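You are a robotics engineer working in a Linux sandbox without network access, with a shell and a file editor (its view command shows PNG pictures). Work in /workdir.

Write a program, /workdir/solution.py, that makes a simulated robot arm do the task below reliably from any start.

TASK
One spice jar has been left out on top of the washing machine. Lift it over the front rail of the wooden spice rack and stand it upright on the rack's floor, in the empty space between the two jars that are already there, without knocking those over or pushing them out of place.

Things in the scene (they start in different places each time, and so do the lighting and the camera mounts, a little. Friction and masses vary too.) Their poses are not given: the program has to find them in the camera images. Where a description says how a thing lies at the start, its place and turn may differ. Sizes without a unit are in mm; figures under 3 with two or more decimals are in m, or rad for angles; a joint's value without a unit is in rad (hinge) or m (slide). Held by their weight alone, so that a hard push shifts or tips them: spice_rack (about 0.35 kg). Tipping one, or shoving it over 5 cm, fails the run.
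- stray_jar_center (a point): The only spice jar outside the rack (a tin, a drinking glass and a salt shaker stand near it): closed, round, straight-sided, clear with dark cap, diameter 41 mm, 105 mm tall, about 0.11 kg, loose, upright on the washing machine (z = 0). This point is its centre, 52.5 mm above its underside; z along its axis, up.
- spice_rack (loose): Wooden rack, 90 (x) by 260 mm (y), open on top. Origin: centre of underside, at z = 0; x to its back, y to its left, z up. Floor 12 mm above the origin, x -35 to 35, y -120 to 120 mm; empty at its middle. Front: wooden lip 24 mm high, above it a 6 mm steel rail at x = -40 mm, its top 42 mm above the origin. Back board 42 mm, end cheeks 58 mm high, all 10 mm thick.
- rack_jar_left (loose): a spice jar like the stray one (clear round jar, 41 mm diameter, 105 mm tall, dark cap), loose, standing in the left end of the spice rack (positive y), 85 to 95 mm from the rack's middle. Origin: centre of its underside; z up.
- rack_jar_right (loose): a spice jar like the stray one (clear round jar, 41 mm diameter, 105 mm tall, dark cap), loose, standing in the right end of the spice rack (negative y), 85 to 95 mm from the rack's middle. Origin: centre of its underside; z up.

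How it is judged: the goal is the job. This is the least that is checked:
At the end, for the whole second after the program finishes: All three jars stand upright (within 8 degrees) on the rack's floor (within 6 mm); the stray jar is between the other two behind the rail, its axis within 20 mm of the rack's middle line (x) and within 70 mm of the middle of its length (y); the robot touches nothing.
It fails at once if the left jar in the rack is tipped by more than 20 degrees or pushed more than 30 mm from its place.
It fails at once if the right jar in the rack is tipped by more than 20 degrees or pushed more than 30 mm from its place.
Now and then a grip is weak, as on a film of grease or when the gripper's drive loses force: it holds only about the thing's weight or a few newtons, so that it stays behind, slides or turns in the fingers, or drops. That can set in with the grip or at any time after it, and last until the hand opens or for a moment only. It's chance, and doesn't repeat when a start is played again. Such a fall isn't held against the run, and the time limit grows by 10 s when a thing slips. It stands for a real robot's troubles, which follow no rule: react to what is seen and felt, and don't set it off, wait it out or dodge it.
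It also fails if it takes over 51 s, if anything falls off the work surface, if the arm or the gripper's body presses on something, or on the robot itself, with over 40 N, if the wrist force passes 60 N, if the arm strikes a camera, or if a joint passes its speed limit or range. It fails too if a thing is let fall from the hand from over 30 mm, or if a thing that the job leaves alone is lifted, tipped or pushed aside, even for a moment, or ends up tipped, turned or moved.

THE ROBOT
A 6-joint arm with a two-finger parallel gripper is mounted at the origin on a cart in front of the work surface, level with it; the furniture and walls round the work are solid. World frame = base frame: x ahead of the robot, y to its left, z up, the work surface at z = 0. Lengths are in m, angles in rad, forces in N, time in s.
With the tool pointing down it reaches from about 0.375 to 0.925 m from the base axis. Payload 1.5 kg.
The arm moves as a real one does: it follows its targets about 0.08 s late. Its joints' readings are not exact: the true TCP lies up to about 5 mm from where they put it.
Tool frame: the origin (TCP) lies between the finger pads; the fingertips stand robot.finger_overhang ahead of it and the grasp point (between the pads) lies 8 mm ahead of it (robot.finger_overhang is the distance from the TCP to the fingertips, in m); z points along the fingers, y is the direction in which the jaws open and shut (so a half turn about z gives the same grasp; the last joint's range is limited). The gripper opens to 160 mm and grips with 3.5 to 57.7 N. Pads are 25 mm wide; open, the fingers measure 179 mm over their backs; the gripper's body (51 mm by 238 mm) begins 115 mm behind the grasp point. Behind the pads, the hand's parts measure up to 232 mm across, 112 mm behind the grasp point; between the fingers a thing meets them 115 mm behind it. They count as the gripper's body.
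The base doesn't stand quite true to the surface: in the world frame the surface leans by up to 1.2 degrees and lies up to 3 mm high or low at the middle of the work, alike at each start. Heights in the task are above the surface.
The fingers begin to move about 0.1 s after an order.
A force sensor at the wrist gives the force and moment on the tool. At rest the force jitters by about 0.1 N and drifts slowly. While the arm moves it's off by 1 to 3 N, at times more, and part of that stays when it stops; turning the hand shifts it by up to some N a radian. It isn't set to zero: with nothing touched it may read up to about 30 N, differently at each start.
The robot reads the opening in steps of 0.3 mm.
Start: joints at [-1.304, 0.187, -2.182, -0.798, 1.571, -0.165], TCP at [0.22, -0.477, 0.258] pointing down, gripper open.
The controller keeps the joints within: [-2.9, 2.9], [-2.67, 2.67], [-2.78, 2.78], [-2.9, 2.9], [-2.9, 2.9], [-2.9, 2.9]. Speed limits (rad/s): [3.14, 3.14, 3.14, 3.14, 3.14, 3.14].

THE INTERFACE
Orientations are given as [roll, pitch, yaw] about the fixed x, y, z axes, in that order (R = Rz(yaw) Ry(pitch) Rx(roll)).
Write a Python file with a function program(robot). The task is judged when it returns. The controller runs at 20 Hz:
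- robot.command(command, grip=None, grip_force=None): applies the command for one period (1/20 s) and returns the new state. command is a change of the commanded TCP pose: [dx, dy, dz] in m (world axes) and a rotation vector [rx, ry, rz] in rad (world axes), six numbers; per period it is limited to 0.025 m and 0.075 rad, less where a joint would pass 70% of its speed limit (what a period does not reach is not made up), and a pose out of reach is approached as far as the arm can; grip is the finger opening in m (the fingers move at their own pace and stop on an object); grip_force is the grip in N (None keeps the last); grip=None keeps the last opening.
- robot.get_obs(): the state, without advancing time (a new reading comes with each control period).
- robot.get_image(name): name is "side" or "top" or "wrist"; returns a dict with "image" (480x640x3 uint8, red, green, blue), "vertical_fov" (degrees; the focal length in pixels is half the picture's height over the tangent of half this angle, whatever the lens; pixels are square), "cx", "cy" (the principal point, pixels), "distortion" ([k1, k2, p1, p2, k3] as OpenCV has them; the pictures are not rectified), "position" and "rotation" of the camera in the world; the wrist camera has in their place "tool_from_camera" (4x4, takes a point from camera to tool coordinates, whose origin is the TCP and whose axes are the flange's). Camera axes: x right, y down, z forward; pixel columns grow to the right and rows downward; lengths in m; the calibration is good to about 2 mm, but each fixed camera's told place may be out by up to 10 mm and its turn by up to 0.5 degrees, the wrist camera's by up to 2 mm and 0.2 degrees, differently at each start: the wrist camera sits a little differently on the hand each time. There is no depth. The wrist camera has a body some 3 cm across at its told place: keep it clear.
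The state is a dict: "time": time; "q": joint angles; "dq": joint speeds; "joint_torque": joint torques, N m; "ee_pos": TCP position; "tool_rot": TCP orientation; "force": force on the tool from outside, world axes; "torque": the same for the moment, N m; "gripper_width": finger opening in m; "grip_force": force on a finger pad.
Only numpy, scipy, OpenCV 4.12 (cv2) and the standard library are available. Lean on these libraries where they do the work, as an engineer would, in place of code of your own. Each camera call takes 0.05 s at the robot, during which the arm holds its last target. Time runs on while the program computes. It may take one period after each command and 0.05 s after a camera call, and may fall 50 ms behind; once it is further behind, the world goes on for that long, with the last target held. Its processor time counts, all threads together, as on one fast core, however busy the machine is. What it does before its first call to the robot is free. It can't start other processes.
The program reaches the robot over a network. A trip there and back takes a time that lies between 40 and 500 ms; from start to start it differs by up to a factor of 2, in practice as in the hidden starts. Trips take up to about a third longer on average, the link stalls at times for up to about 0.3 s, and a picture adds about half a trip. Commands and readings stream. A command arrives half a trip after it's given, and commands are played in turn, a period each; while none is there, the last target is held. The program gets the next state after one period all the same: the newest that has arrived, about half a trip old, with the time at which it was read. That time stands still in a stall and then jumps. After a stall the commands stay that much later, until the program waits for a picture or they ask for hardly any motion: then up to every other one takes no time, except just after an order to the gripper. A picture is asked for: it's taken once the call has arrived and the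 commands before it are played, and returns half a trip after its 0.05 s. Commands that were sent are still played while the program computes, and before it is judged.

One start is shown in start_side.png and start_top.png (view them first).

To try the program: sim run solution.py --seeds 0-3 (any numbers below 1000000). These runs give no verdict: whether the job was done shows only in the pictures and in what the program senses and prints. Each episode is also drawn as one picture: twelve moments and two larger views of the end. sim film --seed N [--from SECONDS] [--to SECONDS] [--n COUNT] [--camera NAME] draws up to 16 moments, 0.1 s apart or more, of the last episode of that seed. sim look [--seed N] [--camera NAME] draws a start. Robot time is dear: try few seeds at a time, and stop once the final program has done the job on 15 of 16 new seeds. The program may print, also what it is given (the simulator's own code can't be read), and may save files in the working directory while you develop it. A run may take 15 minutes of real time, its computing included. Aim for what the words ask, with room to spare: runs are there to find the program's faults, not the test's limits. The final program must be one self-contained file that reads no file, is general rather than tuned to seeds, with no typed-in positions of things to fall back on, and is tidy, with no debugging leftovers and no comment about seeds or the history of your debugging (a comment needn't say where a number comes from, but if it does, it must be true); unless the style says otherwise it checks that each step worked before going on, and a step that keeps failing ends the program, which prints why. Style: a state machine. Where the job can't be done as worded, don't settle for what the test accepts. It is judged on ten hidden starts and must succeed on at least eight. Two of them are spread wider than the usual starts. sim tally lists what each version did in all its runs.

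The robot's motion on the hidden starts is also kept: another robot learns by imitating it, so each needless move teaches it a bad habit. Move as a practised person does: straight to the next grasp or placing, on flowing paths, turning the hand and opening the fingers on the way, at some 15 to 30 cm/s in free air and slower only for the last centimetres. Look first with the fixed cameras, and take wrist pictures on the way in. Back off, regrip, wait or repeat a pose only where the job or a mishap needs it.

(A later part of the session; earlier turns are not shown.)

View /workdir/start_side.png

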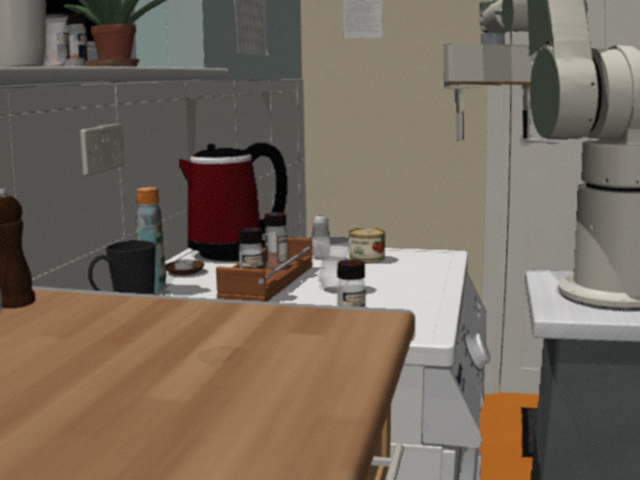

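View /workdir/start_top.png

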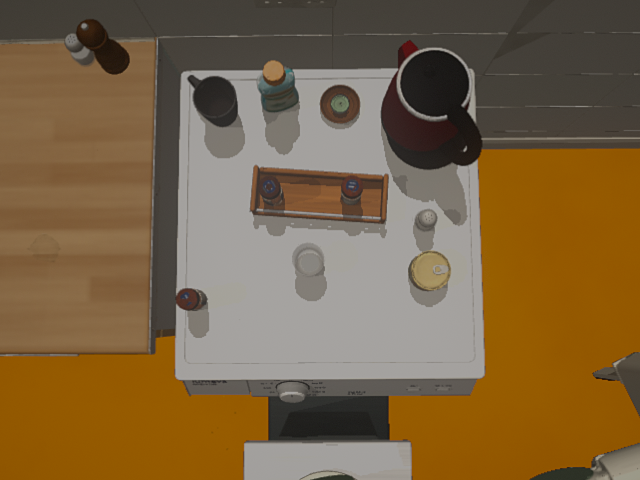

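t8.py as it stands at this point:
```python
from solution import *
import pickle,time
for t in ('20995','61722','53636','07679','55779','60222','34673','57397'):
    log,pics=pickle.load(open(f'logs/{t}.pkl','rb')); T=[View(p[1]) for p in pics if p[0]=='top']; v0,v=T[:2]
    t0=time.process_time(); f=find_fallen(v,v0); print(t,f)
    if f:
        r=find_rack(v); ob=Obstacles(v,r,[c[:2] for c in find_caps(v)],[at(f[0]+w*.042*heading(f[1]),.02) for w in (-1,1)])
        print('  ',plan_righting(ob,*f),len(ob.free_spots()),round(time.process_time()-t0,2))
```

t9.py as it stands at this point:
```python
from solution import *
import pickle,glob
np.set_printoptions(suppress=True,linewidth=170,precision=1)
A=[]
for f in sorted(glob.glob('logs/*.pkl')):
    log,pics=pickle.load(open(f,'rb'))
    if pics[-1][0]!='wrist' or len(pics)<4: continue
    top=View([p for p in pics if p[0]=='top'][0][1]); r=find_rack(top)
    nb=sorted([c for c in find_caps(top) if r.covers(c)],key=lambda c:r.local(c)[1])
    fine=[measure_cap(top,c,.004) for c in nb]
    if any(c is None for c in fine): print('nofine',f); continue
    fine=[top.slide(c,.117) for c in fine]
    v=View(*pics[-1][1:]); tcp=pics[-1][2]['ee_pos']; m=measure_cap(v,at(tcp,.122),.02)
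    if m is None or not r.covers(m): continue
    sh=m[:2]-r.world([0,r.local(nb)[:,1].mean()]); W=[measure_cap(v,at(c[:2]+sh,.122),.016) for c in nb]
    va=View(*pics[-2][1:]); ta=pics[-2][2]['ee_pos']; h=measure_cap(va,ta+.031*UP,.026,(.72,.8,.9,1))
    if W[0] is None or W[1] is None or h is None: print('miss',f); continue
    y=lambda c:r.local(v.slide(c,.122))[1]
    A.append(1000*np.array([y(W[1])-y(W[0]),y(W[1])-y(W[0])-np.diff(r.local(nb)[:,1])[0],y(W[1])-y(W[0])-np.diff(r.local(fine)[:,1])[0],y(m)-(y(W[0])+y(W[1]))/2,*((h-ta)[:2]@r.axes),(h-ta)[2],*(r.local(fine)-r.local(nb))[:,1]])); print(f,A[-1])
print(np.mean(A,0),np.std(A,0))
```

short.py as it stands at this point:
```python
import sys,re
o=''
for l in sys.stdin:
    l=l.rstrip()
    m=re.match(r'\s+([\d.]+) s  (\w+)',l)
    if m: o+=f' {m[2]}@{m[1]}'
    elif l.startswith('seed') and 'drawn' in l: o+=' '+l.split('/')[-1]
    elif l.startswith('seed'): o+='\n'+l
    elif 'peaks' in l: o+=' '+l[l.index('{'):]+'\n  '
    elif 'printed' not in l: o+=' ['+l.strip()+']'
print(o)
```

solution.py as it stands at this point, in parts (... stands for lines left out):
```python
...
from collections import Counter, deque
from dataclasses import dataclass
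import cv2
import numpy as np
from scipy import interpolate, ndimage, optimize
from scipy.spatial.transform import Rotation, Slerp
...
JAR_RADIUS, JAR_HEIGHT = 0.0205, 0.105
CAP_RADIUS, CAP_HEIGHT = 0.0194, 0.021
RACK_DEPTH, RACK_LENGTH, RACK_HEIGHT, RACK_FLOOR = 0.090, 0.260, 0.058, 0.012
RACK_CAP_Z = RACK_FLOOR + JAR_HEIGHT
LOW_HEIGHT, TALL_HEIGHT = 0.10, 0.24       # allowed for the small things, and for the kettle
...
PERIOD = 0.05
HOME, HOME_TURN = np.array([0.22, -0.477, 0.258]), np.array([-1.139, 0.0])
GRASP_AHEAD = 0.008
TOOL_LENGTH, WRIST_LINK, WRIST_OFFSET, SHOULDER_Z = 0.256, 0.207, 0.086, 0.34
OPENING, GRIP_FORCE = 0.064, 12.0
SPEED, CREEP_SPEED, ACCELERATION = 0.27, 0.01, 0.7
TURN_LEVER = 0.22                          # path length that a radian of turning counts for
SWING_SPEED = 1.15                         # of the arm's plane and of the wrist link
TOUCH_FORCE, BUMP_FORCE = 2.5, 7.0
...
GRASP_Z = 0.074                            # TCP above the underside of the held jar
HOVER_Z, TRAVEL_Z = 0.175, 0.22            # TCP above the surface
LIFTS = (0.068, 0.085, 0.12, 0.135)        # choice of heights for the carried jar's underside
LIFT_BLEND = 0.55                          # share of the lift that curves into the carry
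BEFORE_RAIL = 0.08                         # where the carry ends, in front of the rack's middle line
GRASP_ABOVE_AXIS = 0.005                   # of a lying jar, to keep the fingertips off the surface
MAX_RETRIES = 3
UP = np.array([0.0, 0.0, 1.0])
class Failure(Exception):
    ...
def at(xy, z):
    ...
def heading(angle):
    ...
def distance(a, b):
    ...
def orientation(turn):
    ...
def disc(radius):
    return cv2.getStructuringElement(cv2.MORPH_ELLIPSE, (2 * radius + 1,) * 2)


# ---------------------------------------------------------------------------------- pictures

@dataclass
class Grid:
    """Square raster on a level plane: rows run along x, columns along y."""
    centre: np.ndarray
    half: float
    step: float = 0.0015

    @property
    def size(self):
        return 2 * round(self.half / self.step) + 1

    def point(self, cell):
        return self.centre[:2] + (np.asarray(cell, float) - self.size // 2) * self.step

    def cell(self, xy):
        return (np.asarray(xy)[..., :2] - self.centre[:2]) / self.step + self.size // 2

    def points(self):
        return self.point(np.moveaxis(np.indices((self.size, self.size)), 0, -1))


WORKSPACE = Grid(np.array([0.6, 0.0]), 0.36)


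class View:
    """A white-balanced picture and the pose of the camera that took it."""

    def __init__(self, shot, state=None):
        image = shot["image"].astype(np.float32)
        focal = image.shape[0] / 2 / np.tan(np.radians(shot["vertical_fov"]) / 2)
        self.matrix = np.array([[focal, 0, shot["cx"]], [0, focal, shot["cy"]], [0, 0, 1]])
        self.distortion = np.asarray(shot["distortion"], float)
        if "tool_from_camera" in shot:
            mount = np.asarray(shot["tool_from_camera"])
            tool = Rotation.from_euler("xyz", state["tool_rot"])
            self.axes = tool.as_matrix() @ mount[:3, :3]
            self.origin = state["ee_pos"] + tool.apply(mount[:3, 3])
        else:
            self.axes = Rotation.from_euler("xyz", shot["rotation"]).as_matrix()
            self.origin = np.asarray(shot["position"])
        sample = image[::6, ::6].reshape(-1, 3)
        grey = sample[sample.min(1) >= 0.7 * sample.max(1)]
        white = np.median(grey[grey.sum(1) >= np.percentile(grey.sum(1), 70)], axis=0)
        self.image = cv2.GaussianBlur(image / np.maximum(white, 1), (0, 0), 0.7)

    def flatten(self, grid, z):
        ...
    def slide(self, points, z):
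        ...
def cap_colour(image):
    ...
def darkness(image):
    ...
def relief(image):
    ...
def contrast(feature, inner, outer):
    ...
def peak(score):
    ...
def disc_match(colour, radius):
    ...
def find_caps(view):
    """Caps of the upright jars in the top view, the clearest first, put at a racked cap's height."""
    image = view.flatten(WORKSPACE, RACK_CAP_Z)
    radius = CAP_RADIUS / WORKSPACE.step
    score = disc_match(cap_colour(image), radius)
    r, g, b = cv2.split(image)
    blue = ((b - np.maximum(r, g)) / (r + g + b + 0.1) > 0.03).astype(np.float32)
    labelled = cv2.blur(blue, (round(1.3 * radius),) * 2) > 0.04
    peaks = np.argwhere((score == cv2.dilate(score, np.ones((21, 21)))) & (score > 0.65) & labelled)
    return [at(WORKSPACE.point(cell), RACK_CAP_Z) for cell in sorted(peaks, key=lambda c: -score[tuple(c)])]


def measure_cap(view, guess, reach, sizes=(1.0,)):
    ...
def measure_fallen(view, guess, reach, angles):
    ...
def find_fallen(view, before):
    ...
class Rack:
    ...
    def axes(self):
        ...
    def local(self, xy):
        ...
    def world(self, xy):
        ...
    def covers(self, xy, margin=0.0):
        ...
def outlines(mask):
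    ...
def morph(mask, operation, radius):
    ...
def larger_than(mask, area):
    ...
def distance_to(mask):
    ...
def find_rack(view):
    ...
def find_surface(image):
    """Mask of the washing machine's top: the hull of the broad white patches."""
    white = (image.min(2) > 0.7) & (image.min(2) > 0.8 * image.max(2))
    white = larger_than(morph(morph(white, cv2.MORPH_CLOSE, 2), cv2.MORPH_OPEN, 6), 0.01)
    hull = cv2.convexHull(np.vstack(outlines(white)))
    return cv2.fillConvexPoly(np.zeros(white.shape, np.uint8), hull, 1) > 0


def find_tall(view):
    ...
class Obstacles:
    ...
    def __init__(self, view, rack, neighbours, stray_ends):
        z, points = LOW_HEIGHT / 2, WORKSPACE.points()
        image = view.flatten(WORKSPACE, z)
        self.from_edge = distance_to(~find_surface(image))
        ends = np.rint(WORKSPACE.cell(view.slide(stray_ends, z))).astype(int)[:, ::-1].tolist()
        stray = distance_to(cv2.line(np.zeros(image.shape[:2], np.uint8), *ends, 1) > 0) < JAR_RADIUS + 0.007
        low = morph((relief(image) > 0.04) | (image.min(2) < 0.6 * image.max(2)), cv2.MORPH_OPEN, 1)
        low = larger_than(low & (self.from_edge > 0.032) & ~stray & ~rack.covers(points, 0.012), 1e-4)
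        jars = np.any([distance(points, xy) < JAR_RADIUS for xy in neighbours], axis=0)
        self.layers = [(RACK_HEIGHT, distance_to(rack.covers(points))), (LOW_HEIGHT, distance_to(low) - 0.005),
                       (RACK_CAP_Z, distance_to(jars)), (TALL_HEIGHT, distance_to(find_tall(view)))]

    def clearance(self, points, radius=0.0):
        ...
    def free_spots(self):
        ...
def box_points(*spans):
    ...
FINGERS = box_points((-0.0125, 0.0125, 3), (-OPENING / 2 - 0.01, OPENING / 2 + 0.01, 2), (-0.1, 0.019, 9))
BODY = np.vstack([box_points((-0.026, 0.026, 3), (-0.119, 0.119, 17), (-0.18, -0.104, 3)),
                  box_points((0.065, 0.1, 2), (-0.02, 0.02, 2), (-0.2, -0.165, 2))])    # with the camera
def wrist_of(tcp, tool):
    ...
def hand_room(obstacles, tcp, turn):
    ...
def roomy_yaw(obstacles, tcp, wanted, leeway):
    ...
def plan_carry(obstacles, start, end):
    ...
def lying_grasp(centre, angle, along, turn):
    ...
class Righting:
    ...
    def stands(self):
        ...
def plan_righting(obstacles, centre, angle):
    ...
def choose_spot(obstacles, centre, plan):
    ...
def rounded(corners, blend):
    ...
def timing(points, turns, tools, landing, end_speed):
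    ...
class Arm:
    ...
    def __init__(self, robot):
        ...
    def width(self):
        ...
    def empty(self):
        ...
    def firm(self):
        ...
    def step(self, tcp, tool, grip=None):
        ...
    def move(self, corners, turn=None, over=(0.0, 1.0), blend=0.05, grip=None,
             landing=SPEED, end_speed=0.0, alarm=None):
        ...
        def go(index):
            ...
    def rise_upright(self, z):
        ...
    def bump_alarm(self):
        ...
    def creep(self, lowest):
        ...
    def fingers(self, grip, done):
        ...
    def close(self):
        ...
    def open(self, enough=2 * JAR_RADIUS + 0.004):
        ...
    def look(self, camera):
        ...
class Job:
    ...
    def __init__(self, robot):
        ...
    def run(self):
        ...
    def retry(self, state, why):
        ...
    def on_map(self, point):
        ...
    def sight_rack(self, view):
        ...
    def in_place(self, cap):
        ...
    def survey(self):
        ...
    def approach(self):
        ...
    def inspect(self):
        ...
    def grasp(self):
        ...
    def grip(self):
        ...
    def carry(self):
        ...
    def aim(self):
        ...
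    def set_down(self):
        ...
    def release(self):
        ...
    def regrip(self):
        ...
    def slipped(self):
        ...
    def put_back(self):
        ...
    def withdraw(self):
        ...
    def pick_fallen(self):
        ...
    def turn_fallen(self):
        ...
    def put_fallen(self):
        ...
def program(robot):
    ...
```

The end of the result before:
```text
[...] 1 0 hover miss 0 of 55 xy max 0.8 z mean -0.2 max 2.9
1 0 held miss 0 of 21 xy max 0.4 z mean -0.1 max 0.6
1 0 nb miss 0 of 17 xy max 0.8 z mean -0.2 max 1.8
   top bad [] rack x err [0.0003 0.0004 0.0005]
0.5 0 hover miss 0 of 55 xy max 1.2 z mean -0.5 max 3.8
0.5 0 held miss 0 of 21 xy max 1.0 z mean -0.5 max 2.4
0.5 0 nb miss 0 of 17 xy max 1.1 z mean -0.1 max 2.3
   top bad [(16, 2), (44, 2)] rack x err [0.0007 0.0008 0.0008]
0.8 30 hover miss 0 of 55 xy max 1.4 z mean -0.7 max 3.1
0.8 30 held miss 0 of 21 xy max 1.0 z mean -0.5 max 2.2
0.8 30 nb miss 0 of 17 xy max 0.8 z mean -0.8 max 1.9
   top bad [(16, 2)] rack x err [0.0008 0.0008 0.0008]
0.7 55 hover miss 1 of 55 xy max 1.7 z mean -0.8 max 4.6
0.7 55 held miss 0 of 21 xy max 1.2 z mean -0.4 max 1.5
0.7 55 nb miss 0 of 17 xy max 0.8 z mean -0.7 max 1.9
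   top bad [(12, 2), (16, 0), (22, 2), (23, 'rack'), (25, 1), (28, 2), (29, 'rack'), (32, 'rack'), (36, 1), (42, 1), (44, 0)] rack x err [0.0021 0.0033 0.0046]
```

```bash
cd /workdir; python3 - <<'E'
s=open('solution.py').read()
def rep(a,b):
    global s
    assert s.count(a)==1,(s.count(a),a); s=s.replace(a,b)
rep('''        self.image = cv2.GaussianBlur(image / np.maximum(white, 1), (0, 0), 0.7)
''','''        flare = 0.8 * np.float32(np.percentile((sample / white).max(1), 0.5))
        self.image = np.maximum(cv2.GaussianBlur(image / white, (0, 0), 0.7) - flare, 0) / (1 - flare)
''')
rep("np.percentile(grey.sum(1), 70)], axis=0)","np.percentile(grey.sum(1), 70)], axis=0) + 1")
rep("A white-balanced picture and the pose","A picture, white-balanced and rid of even flare, and the pose")
rep("(r + g + b + 0.1) > 0.03).astype","(r + g + b + 0.1) > 0.012).astype")
open('solution.py','w').write(s)
E
python3 t11.py | cut -c1-400; sed -i '/^for t in/,$d' t6.py; python3 t6.py | awk '$2!=3'; python3 t8.py | cut -c1-150; python3 t9.py | tail -1
```

View /workdir/a.png

```text
93 none: [('nb', '01954', 7), ('hover', '07679', 6), ('hover', '07679', 13), ('hover', '07679', 25), ('nb', '12477', 7), ('nb', '16061', 7), ('hover', '20995', 7), ('hover', '34673', 9), ('hover', '49480', 8), ('hover', '49480', 12), ('hover', '53636', 7), ('hover', '57397', 8), ('hover', '60222', 9), ('hover', '60222', 17), ('hover', '60222', 28), ('hover', '61722', 7), ('hover', '70723', 7), ('h
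1 0 hover miss 0 of 55 xy max 0.6 z mean -0.1 max 1.8
1 0 held miss 0 of 21 xy max 0.3 z mean -0.1 max 0.5
1 0 nb miss 0 of 17 xy max 0.8 z mean 0.0 max 1.6
   top bad [] rack x err [0.0005 0.0005 0.0009]
0.5 0 hover miss 0 of 55 xy max 2.9 z mean -0.6 max 11.4
0.5 0 held miss 0 of 21 xy max 0.9 z mean -0.3 max 1.7
0.5 0 nb miss 0 of 17 xy max 1.2 z mean 0.0 max 2.5
   top bad [(16, 2), (44, 2)] rack x err [0.0004 0.0007 0.0009]
0.8 30 hover miss 0 of 55 xy max 1.6 z mean -1.6 max 3.9
0.8 30 held miss 0 of 21 xy max 1.4 z mean -0.9 max 2.0
0.8 30 nb miss 0 of 17 xy max 1.6 z mean -1.5 max 3.7
   top bad [] rack x err [0.0004 0.0006 0.0011]
0.7 55 hover miss 1 of 55 xy max 3.5 z mean -2.3 max 8.3
0.7 55 held miss 0 of 21 xy max 3.4 z mean -1.5 max 7.8
0.7 55 nb miss 0 of 17 xy max 1.3 z mean -1.8 max 4.2
   top bad [] rack x err [0.0006 0.0007 0.0007]
Counter({0.068: 46, 0.12: 39, 0.135: 10, 0.085: 2})
20995 (array([ 0.4455, -0.108 ]), np.float64(-2.0943951023931957))
   Righting(along=0.0, pick=array([-2.0943951,  0.       ]), cap_side=1, spot=array([ 0.432, -0.096]), tcp=array([ 0.432 , -0.096 ,  0.0335]), put=arr
61722 (array([0.5145, 0.0495]), np.float64(-0.06981317007977328))
   Righting(along=0.0, pick=array([-0.06981317,  0.44      ]), cap_side=1, spot=array([0.504, 0.096]), tcp=array([0.50206213, 0.10808361, 0.05590752])
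53636 (array([ 0.3165, -0.009 ]), np.float64(-2.9321531433504737))
   None 106 0.53
07679 (array([ 0.369, -0.039]), np.float64(3.0019663134302466))
   Righting(along=-0.012, pick=array([-0.13962634, -0.        ]), cap_side=-1, spot=array([ 0.384, -0.048]), tcp=array([ 0.37769139, -0.05820791,  0.0
[147.8  -3.   -3.2   1.8  -0.2   0.5  29.8  -0.1  -0. ] [23.5  1.5  1.2  1.5  0.9  1.1  5.8  0.4  0.5]
Traceback (most recent call last):
  File "/workdir/t8.py", line 4, in <module>
    log,pics=pickle.load(open(f'logs/{t}.pkl','rb')); T=[View(p[1]) for p in pics if p[0]=='top']; v0,v=T[:2]
                                                                                                   ^^^^
ValueError: not enough values to unpack (expected 2, got 1)
```

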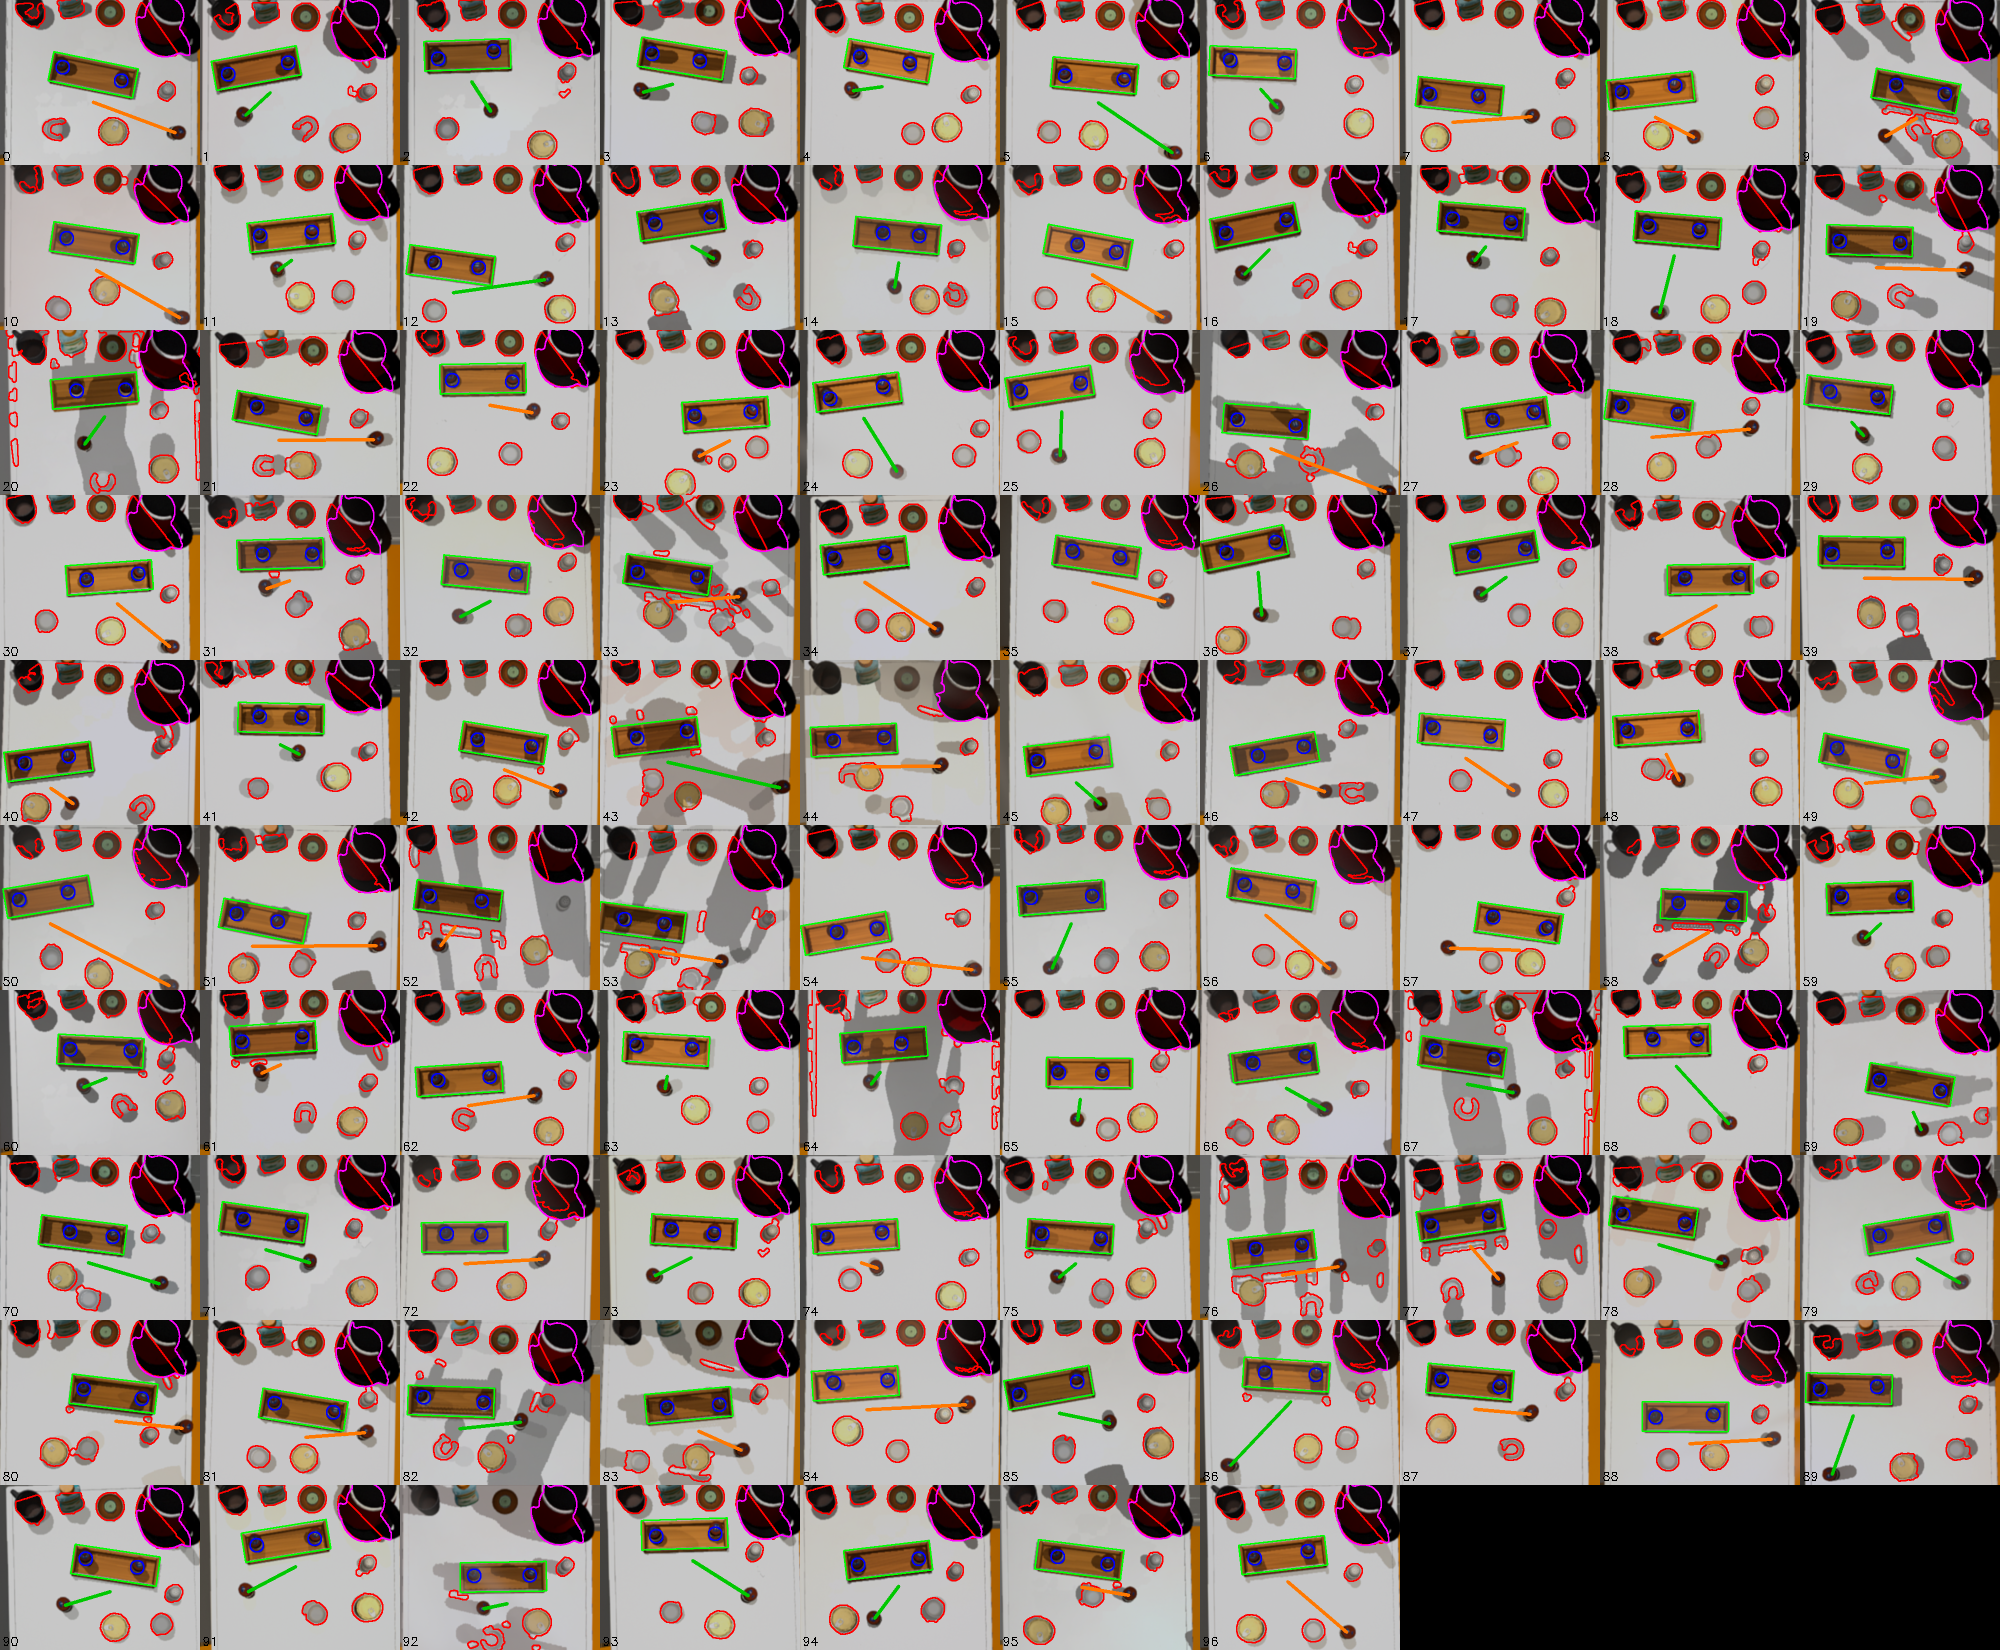

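```bash
cd /workdir; python3 - <<'E'
s=open('solution.py').read()
def rep(a,b):
    global s
    assert s.count(a)==1,(s.count(a),a); s=s.replace(a,b)
rep('''        flare = 0.8 * np.float32(np.percentile((sample / white).max(1), 0.5))
        self.image = np.maximum(cv2.GaussianBlur(image / white, (0, 0), 0.7) - flare, 0) / (1 - flare)
''','''        self.image = cv2.GaussianBlur(image / white, (0, 0), 0.7)
        if "tool_from_camera" not in shot:      # lens flare washes out the small, distant caps
            flare = 0.8 * np.float32(np.percentile((sample / white).max(1), 0.5))
            self.image = np.maximum(self.image - flare, 0) / (1 - flare)
''')
rep("A picture, white-balanced and rid of even flare, and the pose","A white-balanced picture and the pose")
rep('''    """Mask of the washing machine's top: the hull of the broad white patches."""''','''    """Masks of the washing machine's top: the hull of the broad white patches, and the rectangle round it."""''')
rep('''    return cv2.fillConvexPoly(np.zeros(white.shape, np.uint8), hull, 1) > 0
''','''    box = cv2.boxPoints(cv2.minAreaRect(hull)).astype(np.int32)
    return [cv2.fillConvexPoly(np.zeros(white.shape, np.uint8), shape, 1) > 0 for shape in (hull, box)]
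''')
rep("        self.from_edge = distance_to(~find_surface(image))\n","        self.from_edge, from_bounds = (distance_to(~mask) for mask in find_surface(image))\n")
rep("(self.from_edge > 0.032)","(from_bounds > 0.032)")
open('solution.py','w').write(s)
E
awk 'length>120' solution.py; python3 t11.py | tail -16 | cut -c1-200; python3 t6.py; python3 - <<'E'
import cv2; a=cv2.imread('a.png'); cv2.imwrite('a.png',a[660:1155])
E
sim run solution.py --seeds 1015 | python3 short.py
```

View /workdir/a.png

```text
1 0 hover miss 0 of 55 xy max 0.8 z mean -0.2 max 2.9
1 0 held miss 0 of 21 xy max 0.4 z mean -0.1 max 0.7
1 0 nb miss 0 of 17 xy max 0.8 z mean -0.2 max 1.8
   top bad [] rack x err [0.0005 0.0005 0.0009]
0.5 0 hover miss 0 of 55 xy max 1.2 z mean -0.5 max 3.8
0.5 0 held miss 0 of 21 xy max 1.0 z mean -0.4 max 2.4
0.5 0 nb miss 0 of 17 xy max 1.1 z mean -0.1 max 2.3
   top bad [(16, 2), (44, 2)] rack x err [0.0004 0.0007 0.0009]
0.8 30 hover miss 0 of 55 xy max 1.4 z mean -0.7 max 3.1
0.8 30 held miss 0 of 21 xy max 1.0 z mean -0.5 max 2.2
0.8 30 nb miss 0 of 17 xy max 0.8 z mean -0.8 max 1.9
   top bad [] rack x err [0.0004 0.0006 0.0011]
0.7 55 hover miss 1 of 55 xy max 1.7 z mean -0.8 max 4.6
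0.7 55 held miss 0 of 21 xy max 1.2 z mean -0.4 max 1.5
0.7 55 nb miss 0 of 17 xy max 0.8 z mean -0.7 max 1.9
   top bad [] rack x err [0.0006 0.0007 0.0007]
9 3 [0.43 0.04 0.1 ] 0.04 0.0 1.0 1.0 0.2
19 3 [ 0.53 -0.19  0.1 ] 0.0 0.8 1.0 1.0 0.21
21 3 [ 0.51 -0.22  0.1 ] 0.0 -0.3 1.0 1.0 0.2
22 3 [ 0.59 -0.1   0.1 ] 0.0 0.3 1.0 1.0 0.2
26 3 [ 0.36 -0.25  0.1 ] 0.0 0.5 1.0 1.0 0.2
28 3 [ 0.54 -0.15  0.1 ] 0.0 -0.9 1.0 1.0 0.2
31 3 [0.56 0.1  0.1 ] 0.0 0.3 1.0 1.0 0.21
33 3 [ 0.54 -0.12  0.1 ] 0.0 1.2 0.95 1.0 0.2
35 3 [ 0.52 -0.19  0.1 ] 0.0 -0.2 0.99 1.0 0.2
39 3 [ 0.59 -0.22  0.1 ] 0.0 -0.8 1.0 1.0 0.21
44 3 [ 0.52 -0.12  0.1 ] 0.0 0.1 1.0 1.0 0.2
52 3 [0.48 0.18 0.1 ] 0.0 0.7 0.61 1.0 0.2
61 3 [0.59 0.12 0.1 ] 0.0 -1.0 1.0 1.0 0.19
72 3 [ 0.53 -0.13  0.1 ] 0.0 0.4 1.0 1.0 0.19
76 3 [ 0.51 -0.11  0.1 ] 0.0 -0.3 1.0 1.0 0.2
80 3 [ 0.52 -0.25  0.1 ] 0.04 0.0 1.0 1.0 0.2
81 3 [ 0.5  -0.19  0.1 ] 0.0 -0.4 1.0 1.0 0.2
82 3 [ 0.54 -0.06  0.1 ] 0.0 0.1 1.0 1.0 0.2
84 3 [ 0.59 -0.2   0.1 ] 0.0 0.7 0.26 1.0 0.2
87 3 [ 0.56 -0.09  0.1 ] 0.0 0.3 1.0 1.0 0.2
Counter({0.068: 46, 0.12: 39, 0.135: 10, 0.085: 2})

seed 1015: ran (12.5 s, 0.2 s of it while the program computed) {'wrist_N': 15.23, 'joint_speed': 0.31}
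   survey@0.0 approach@0.2 inspect@3.7 grasp@4.2 grip@5.1 carry@5.5 aim@7.2 set_down@7.5 release@9.7 inspect@10.8 [the jar is -1 mm (x), -3 mm (y) from the middle of the gap] [Done: the jar stands in the rack.] film_69_1015.png [1 run]
```

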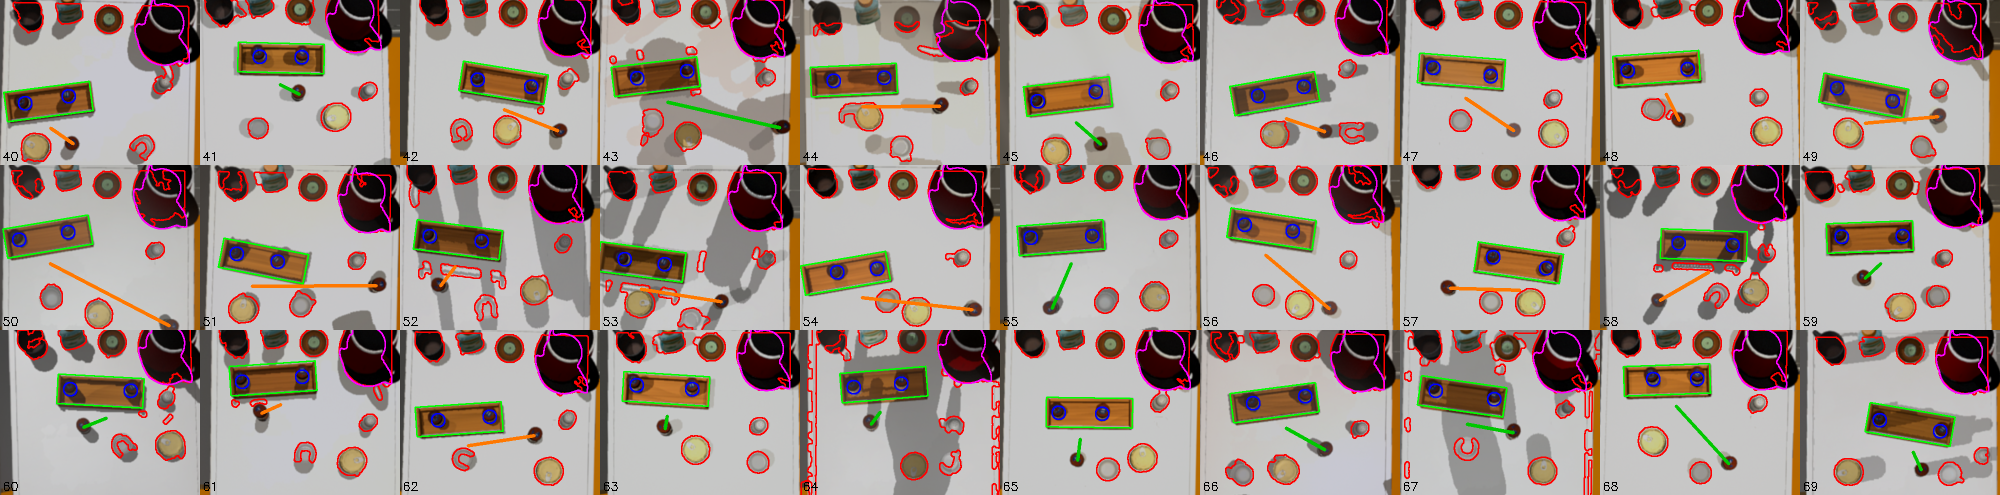

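```bash
cd /workdir; python3 - <<'E' > seeds.txt
import glob,subprocess,cv2,numpy as np,re
F=sorted(glob.glob('looks/*.png')); out=[]
for i in (84,39):
    f=F[i-16]; n=int(re.findall(r'\d+',f)[0]); a=cv2.imread(f).astype(float)
    for s in sorted(range(max(100,92+n),104+n),key=lambda s:abs(s-98-n)):
        p=subprocess.run(['sim','look','--seed',str(s),'--camera','top'],capture_output=True,text=True).stdout.split()[-1]
        if np.abs(cv2.imread(p)-a).mean()<3: out.append(str(s)); break
print(','.join(out))
E
cat seeds.txt; sim run solution.py --seeds $(cat seeds.txt) | python3 short.py; sim tally | tail -1; s=$(cut -d, -f1 seeds.txt); sim film --seed $s --from 3.2 --to 7 --n 12 --camera side; cp $(ls -t pics/part* | head -1) a.png
```

View /workdir/a.png

```text
169,128

seed 169: ran (12.0 s, 0.18 s of it while the program computed) {'wrist_N': 10.6, 'joint_speed': 0.34}
   survey@0.0 approach@0.2 inspect@2.6 grasp@3.0 grip@3.9 carry@4.5 aim@6.6 set_down@7.0 release@9.2 inspect@10.3 [the jar is +1 mm (x), +3 mm (y) from the middle of the gap] [Done: the jar stands in the rack.]
seed 128: ran (12.37 s, 0.19 s of it while the program computed) {'wrist_N': 12.29, 'joint_speed': 0.38}
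   survey@0.0 approach@0.2 inspect@2.9 grasp@3.2 grip@4.2 carry@4.7 aim@6.9 set_down@7.3 release@9.4 inspect@10.6 [the jar is -1 mm (x), +1 mm (y) from the middle of the gap] [Done: the jar stands in the rack.] film_71_128.png film_71_169.png [2 run]
version 16, solution.py as it stands: 3 runs, on seeds 128,169,1015; peak wrist force 15 N, highest fall 0 mm, largest shift of a thing to be left alone 1 mm
picture: /workdir/pics/part_1_169.png
```

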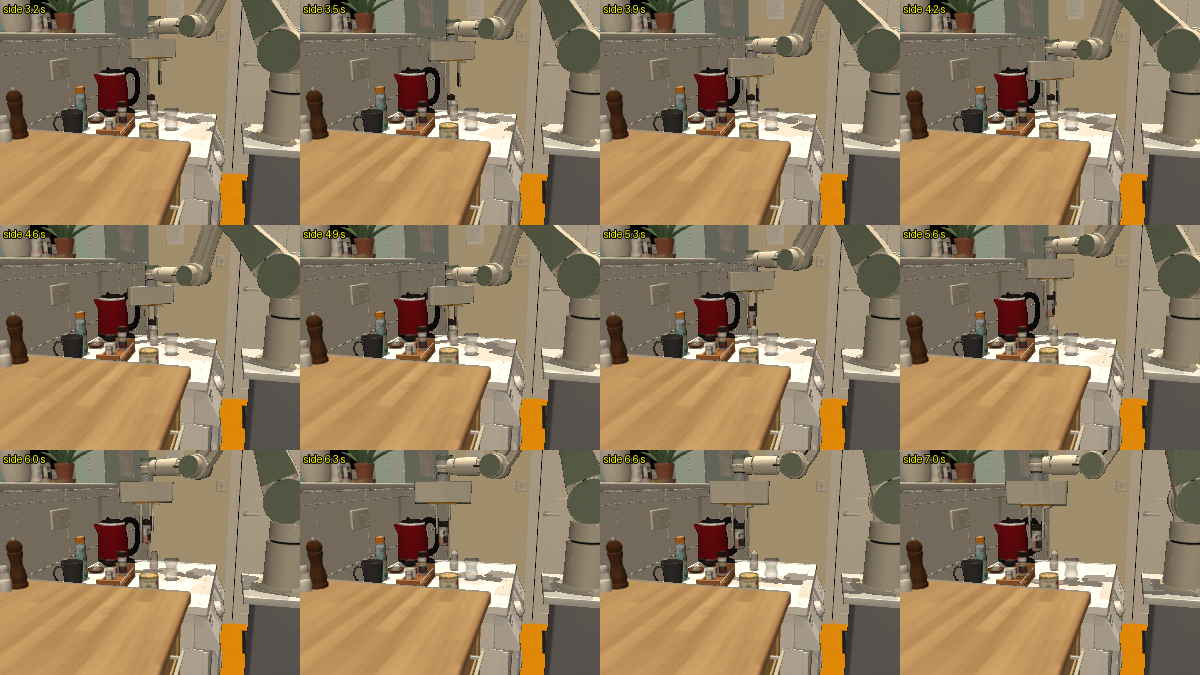

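```bash
cd /workdir; sim tally | tail -3; sim run solution.py --seeds 2000-2007 | python3 short.py | cut -c1-420;  sim run solution.py --seeds 2008-2015 | python3 short.py | cut -c1-420; sim tally | tail -1; python3 - <<'E'
import cv2,glob,numpy as np
ims=[]
for s in range(2000,2016):
    im=cv2.imread(sorted(glob.glob(f'pics/film_*_{s}.png'))[-1])[675:]
    im=np.hstack([im[:,170:430],cv2.resize(im[40:370,750:1080],(450,450))])
    im=cv2.resize(im,(495,314),interpolation=cv2.INTER_AREA); cv2.putText(im,str(s),(5,25),0,.7,(0,160,0),2); ims.append(im)
cv2.imwrite('a.png',np.vstack([np.hstack(ims[i:i+4]) for i in (0,4,8,12)]))
E
```

View /workdir/a.png

```text
version 14, solution.py: 16 runs, on seeds 1000-1015; peak wrist force 20 N, highest fall 0 mm, largest shift of a thing to be left alone 1 mm
version 15, dev.py: 1 runs, on seeds 1015; peak wrist force 5 N, highest fall 0 mm, largest shift of a thing to be left alone 1 mm
version 16, solution.py as it stands: 3 runs, on seeds 128,169,1015; peak wrist force 15 N, highest fall 0 mm, largest shift of a thing to be left alone 1 mm

seed 2000: ran (24.5 s, 0.82 s of it while the program computed) {'wrist_N': 4.76, 'joint_speed': 0.29}
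   survey@0.0 approach@0.2 inspect@3.1 [the jar does not stand where it was expected] withdraw@3.5 survey@6.4 approach@6.7 inspect@9.6 [the jar does not stand where it was expected] withdraw@10.1 survey@13.0 approach@13.3 inspect@16.2 [the jar does not stand where it was expected] withdraw@16.6 survey@19.6 approach@19.9 inspect@22.8 [Stopped: the jar does not stand where it was expected.]
seed 2001: ran (12.37 s, 0.22 s of it while the program computed) {'wrist_N': 13.62, 'joint_speed': 0.26}
   survey@0.0 approach@0.3 inspect@3.3 grasp@3.9 grip@4.8 carry@5.5 aim@6.6 set_down@7.1 release@9.1 inspect@10.4 [the jar is +2 mm (x), +1 mm (y) from the middle of the gap] [Done: the jar stands in the rack.]
seed 2002: ran (11.54 s, 0.23 s of it while the program computed) {'wrist_N': 12.5, 'joint_speed': 0.31}
   survey@0.0 approach@0.2 inspect@3.5 grasp@3.9 grip@4.7 carry@5.2 aim@6.3 set_down@6.7 release@8.6 inspect@9.8 [the jar is +1 mm (x), -2 mm (y) from the middle of the gap] [Done: the jar stands in the rack.]
seed 2003: ran (12.45 s, 0.23 s of it while the program computed) {'wrist_N': 18.09, 'joint_speed': 0.24}
   survey@0.0 approach@0.3 inspect@3.0 grasp@3.4 grip@4.3 carry@4.9 aim@6.5 set_down@7.0 release@9.2 inspect@10.6 [the jar is +0 mm (x), +1 mm (y) from the middle of the gap] [Done: the jar stands in the rack.]
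seed 2004: ran (12.24 s, 0.21 s of it while the program computed) {'wrist_N': 17.92, 'joint_speed': 0.29}
   survey@0.0 approach@0.2 inspect@3.2 grasp@3.7 grip@4.6 carry@5.3 aim@6.5 set_down@7.1 release@9.1 inspect@10.4 [the jar is +0 mm (x), -2 mm (y) from the middle of the gap] [Done: the jar stands in the rack.]
seed 2005: ran (11.45 s, 0.2 s of it while the program computed) {'wrist_N': 12.64, 'joint_speed': 0.36}
   survey@0.0 approach@0.2 inspect@2.5 grasp@2.8 grip@3.7 carry@4.2 aim@6.1 set_down@6.4 release@8.6 inspect@9.7 [the jar is -2 mm (x), +3 mm (y) from the middle of the gap] [Done: the jar stands in the rack.]
seed 2006: ran (13.27 s, 0.23 s of it while the program computed) {'wrist_N': 14.5, 'joint_speed': 0.32}
   survey@0.0 approach@0.2 inspect@3.8 grasp@4.3 grip@5.2 carry@5.7 aim@7.5 set_down@7.9 release@10.2 inspect@11.4 [the jar is +1 mm (x), -0 mm (y) from the middle of the gap] [Done: the jar stands in the rack.]
seed 2007: ran (10.46 s, 0.2 s of it while the program computed) {'wrist_N': 11.1, 'joint_speed': 0.28}
   survey@0.0 approach@0.2 inspect@2.3 grasp@2.6 grip@3.5 carry@4.0 aim@5.4 set_down@5.7 release@7.6 inspect@8.8 [the jar is -1 mm (x), +2 mm (y) from the middle of the gap] [Done: the jar stands in the rack.] film_79_2000.png film_79_2001.png film_79_2002.png film_79_2003.png film_79_2004.png film_79_2005.png film_79_2006.png film_79_2007.png [8 run]

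seed 2008: ran (11.57 s, 0.21 s of it while the program computed) {'wrist_N': 13.8, 'joint_speed': 0.31}
   survey@0.0 approach@0.2 inspect@3.5 grasp@3.8 grip@4.7 carry@5.1 aim@6.1 set_down@6.4 release@8.4 inspect@9.7 [the jar is +1 mm (x), -1 mm (y) from the middle of the gap] [Done: the jar stands in the rack.]
seed 2009: ran (12.02 s, 0.23 s of it while the program computed) {'wrist_N': 16.62, 'joint_speed': 0.28}
   survey@0.0 approach@0.3 inspect@3.6 grasp@4.2 grip@5.0 carry@5.6 aim@6.7 set_down@7.3 release@8.8 inspect@10.1 [the jar is -1 mm (x), -0 mm (y) from the middle of the gap] [Done: the jar stands in the rack.]
seed 2010: ran (12.06 s, 0.23 s of it while the program computed) {'wrist_N': 14.0, 'joint_speed': 0.3}
   survey@0.0 approach@0.2 inspect@3.6 grasp@4.0 grip@4.9 carry@5.5 aim@6.5 set_down@6.9 release@8.9 inspect@10.2 [the jar is +1 mm (x), -1 mm (y) from the middle of the gap] [Done: the jar stands in the rack.]
seed 2011: ran (12.23 s, 0.23 s of it while the program computed) {'wrist_N': 16.4, 'joint_speed': 0.39}
   survey@0.0 approach@0.3 inspect@2.7 grasp@3.1 grip@4.0 carry@4.6 aim@6.4 set_down@6.8 release@9.1 inspect@10.4 [the jar is -2 mm (x), +3 mm (y) from the middle of the gap] [Done: the jar stands in the rack.]
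seed 2012: ran (11.86 s, 0.22 s of it while the program computed) {'wrist_N': 15.08, 'joint_speed': 0.34}
   survey@0.0 approach@0.2 inspect@3.2 grasp@3.6 grip@4.5 carry@5.0 aim@6.3 set_down@6.6 release@8.9 inspect@10.1 [the jar is +2 mm (x), +0 mm (y) from the middle of the gap] [Done: the jar stands in the rack.]
seed 2013: ran (12.97 s, 0.19 s of it while the program computed) {'wrist_N': 19.68, 'joint_speed': 0.33}
   survey@0.0 approach@0.2 inspect@3.6 grasp@4.0 grip@4.9 carry@5.4 aim@7.1 set_down@7.4 release@9.8 inspect@11.1 [the jar is -2 mm (x), -1 mm (y) from the middle of the gap] [Done: the jar stands in the rack.]
seed 2014: ran (13.05 s, 0.21 s of it while the program computed) {'wrist_N': 13.01, 'joint_speed': 0.32}
   survey@0.0 approach@0.3 inspect@3.6 grasp@4.0 grip@5.0 carry@5.6 aim@7.1 set_down@7.7 release@9.8 inspect@11.1 [the jar is +1 mm (x), -1 mm (y) from the middle of the gap] [Done: the jar stands in the rack.]
seed 2015: ran (11.8 s, 0.23 s of it while the program computed) {'wrist_N': 15.12, 'joint_speed': 0.24}
   survey@0.0 approach@0.3 inspect@3.0 grasp@3.5 grip@4.3 carry@4.9 aim@6.2 set_down@6.7 release@8.6 inspect@9.9 [the jar is +0 mm (x), +1 mm (y) from the middle of the gap] [Done: the jar stands in the rack.] film_87_2008.png film_87_2009.png film_87_2010.png film_87_2011.png film_87_2012.png film_87_2013.png film_87_2014.png film_87_2015.png [8 run]
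version 16, solution.py as it stands: 19 runs, on seeds 128,169,1015,2000-2015; peak wrist force 20 N, highest fall 0 mm, largest shift of a thing to be left alone 1 mm
```

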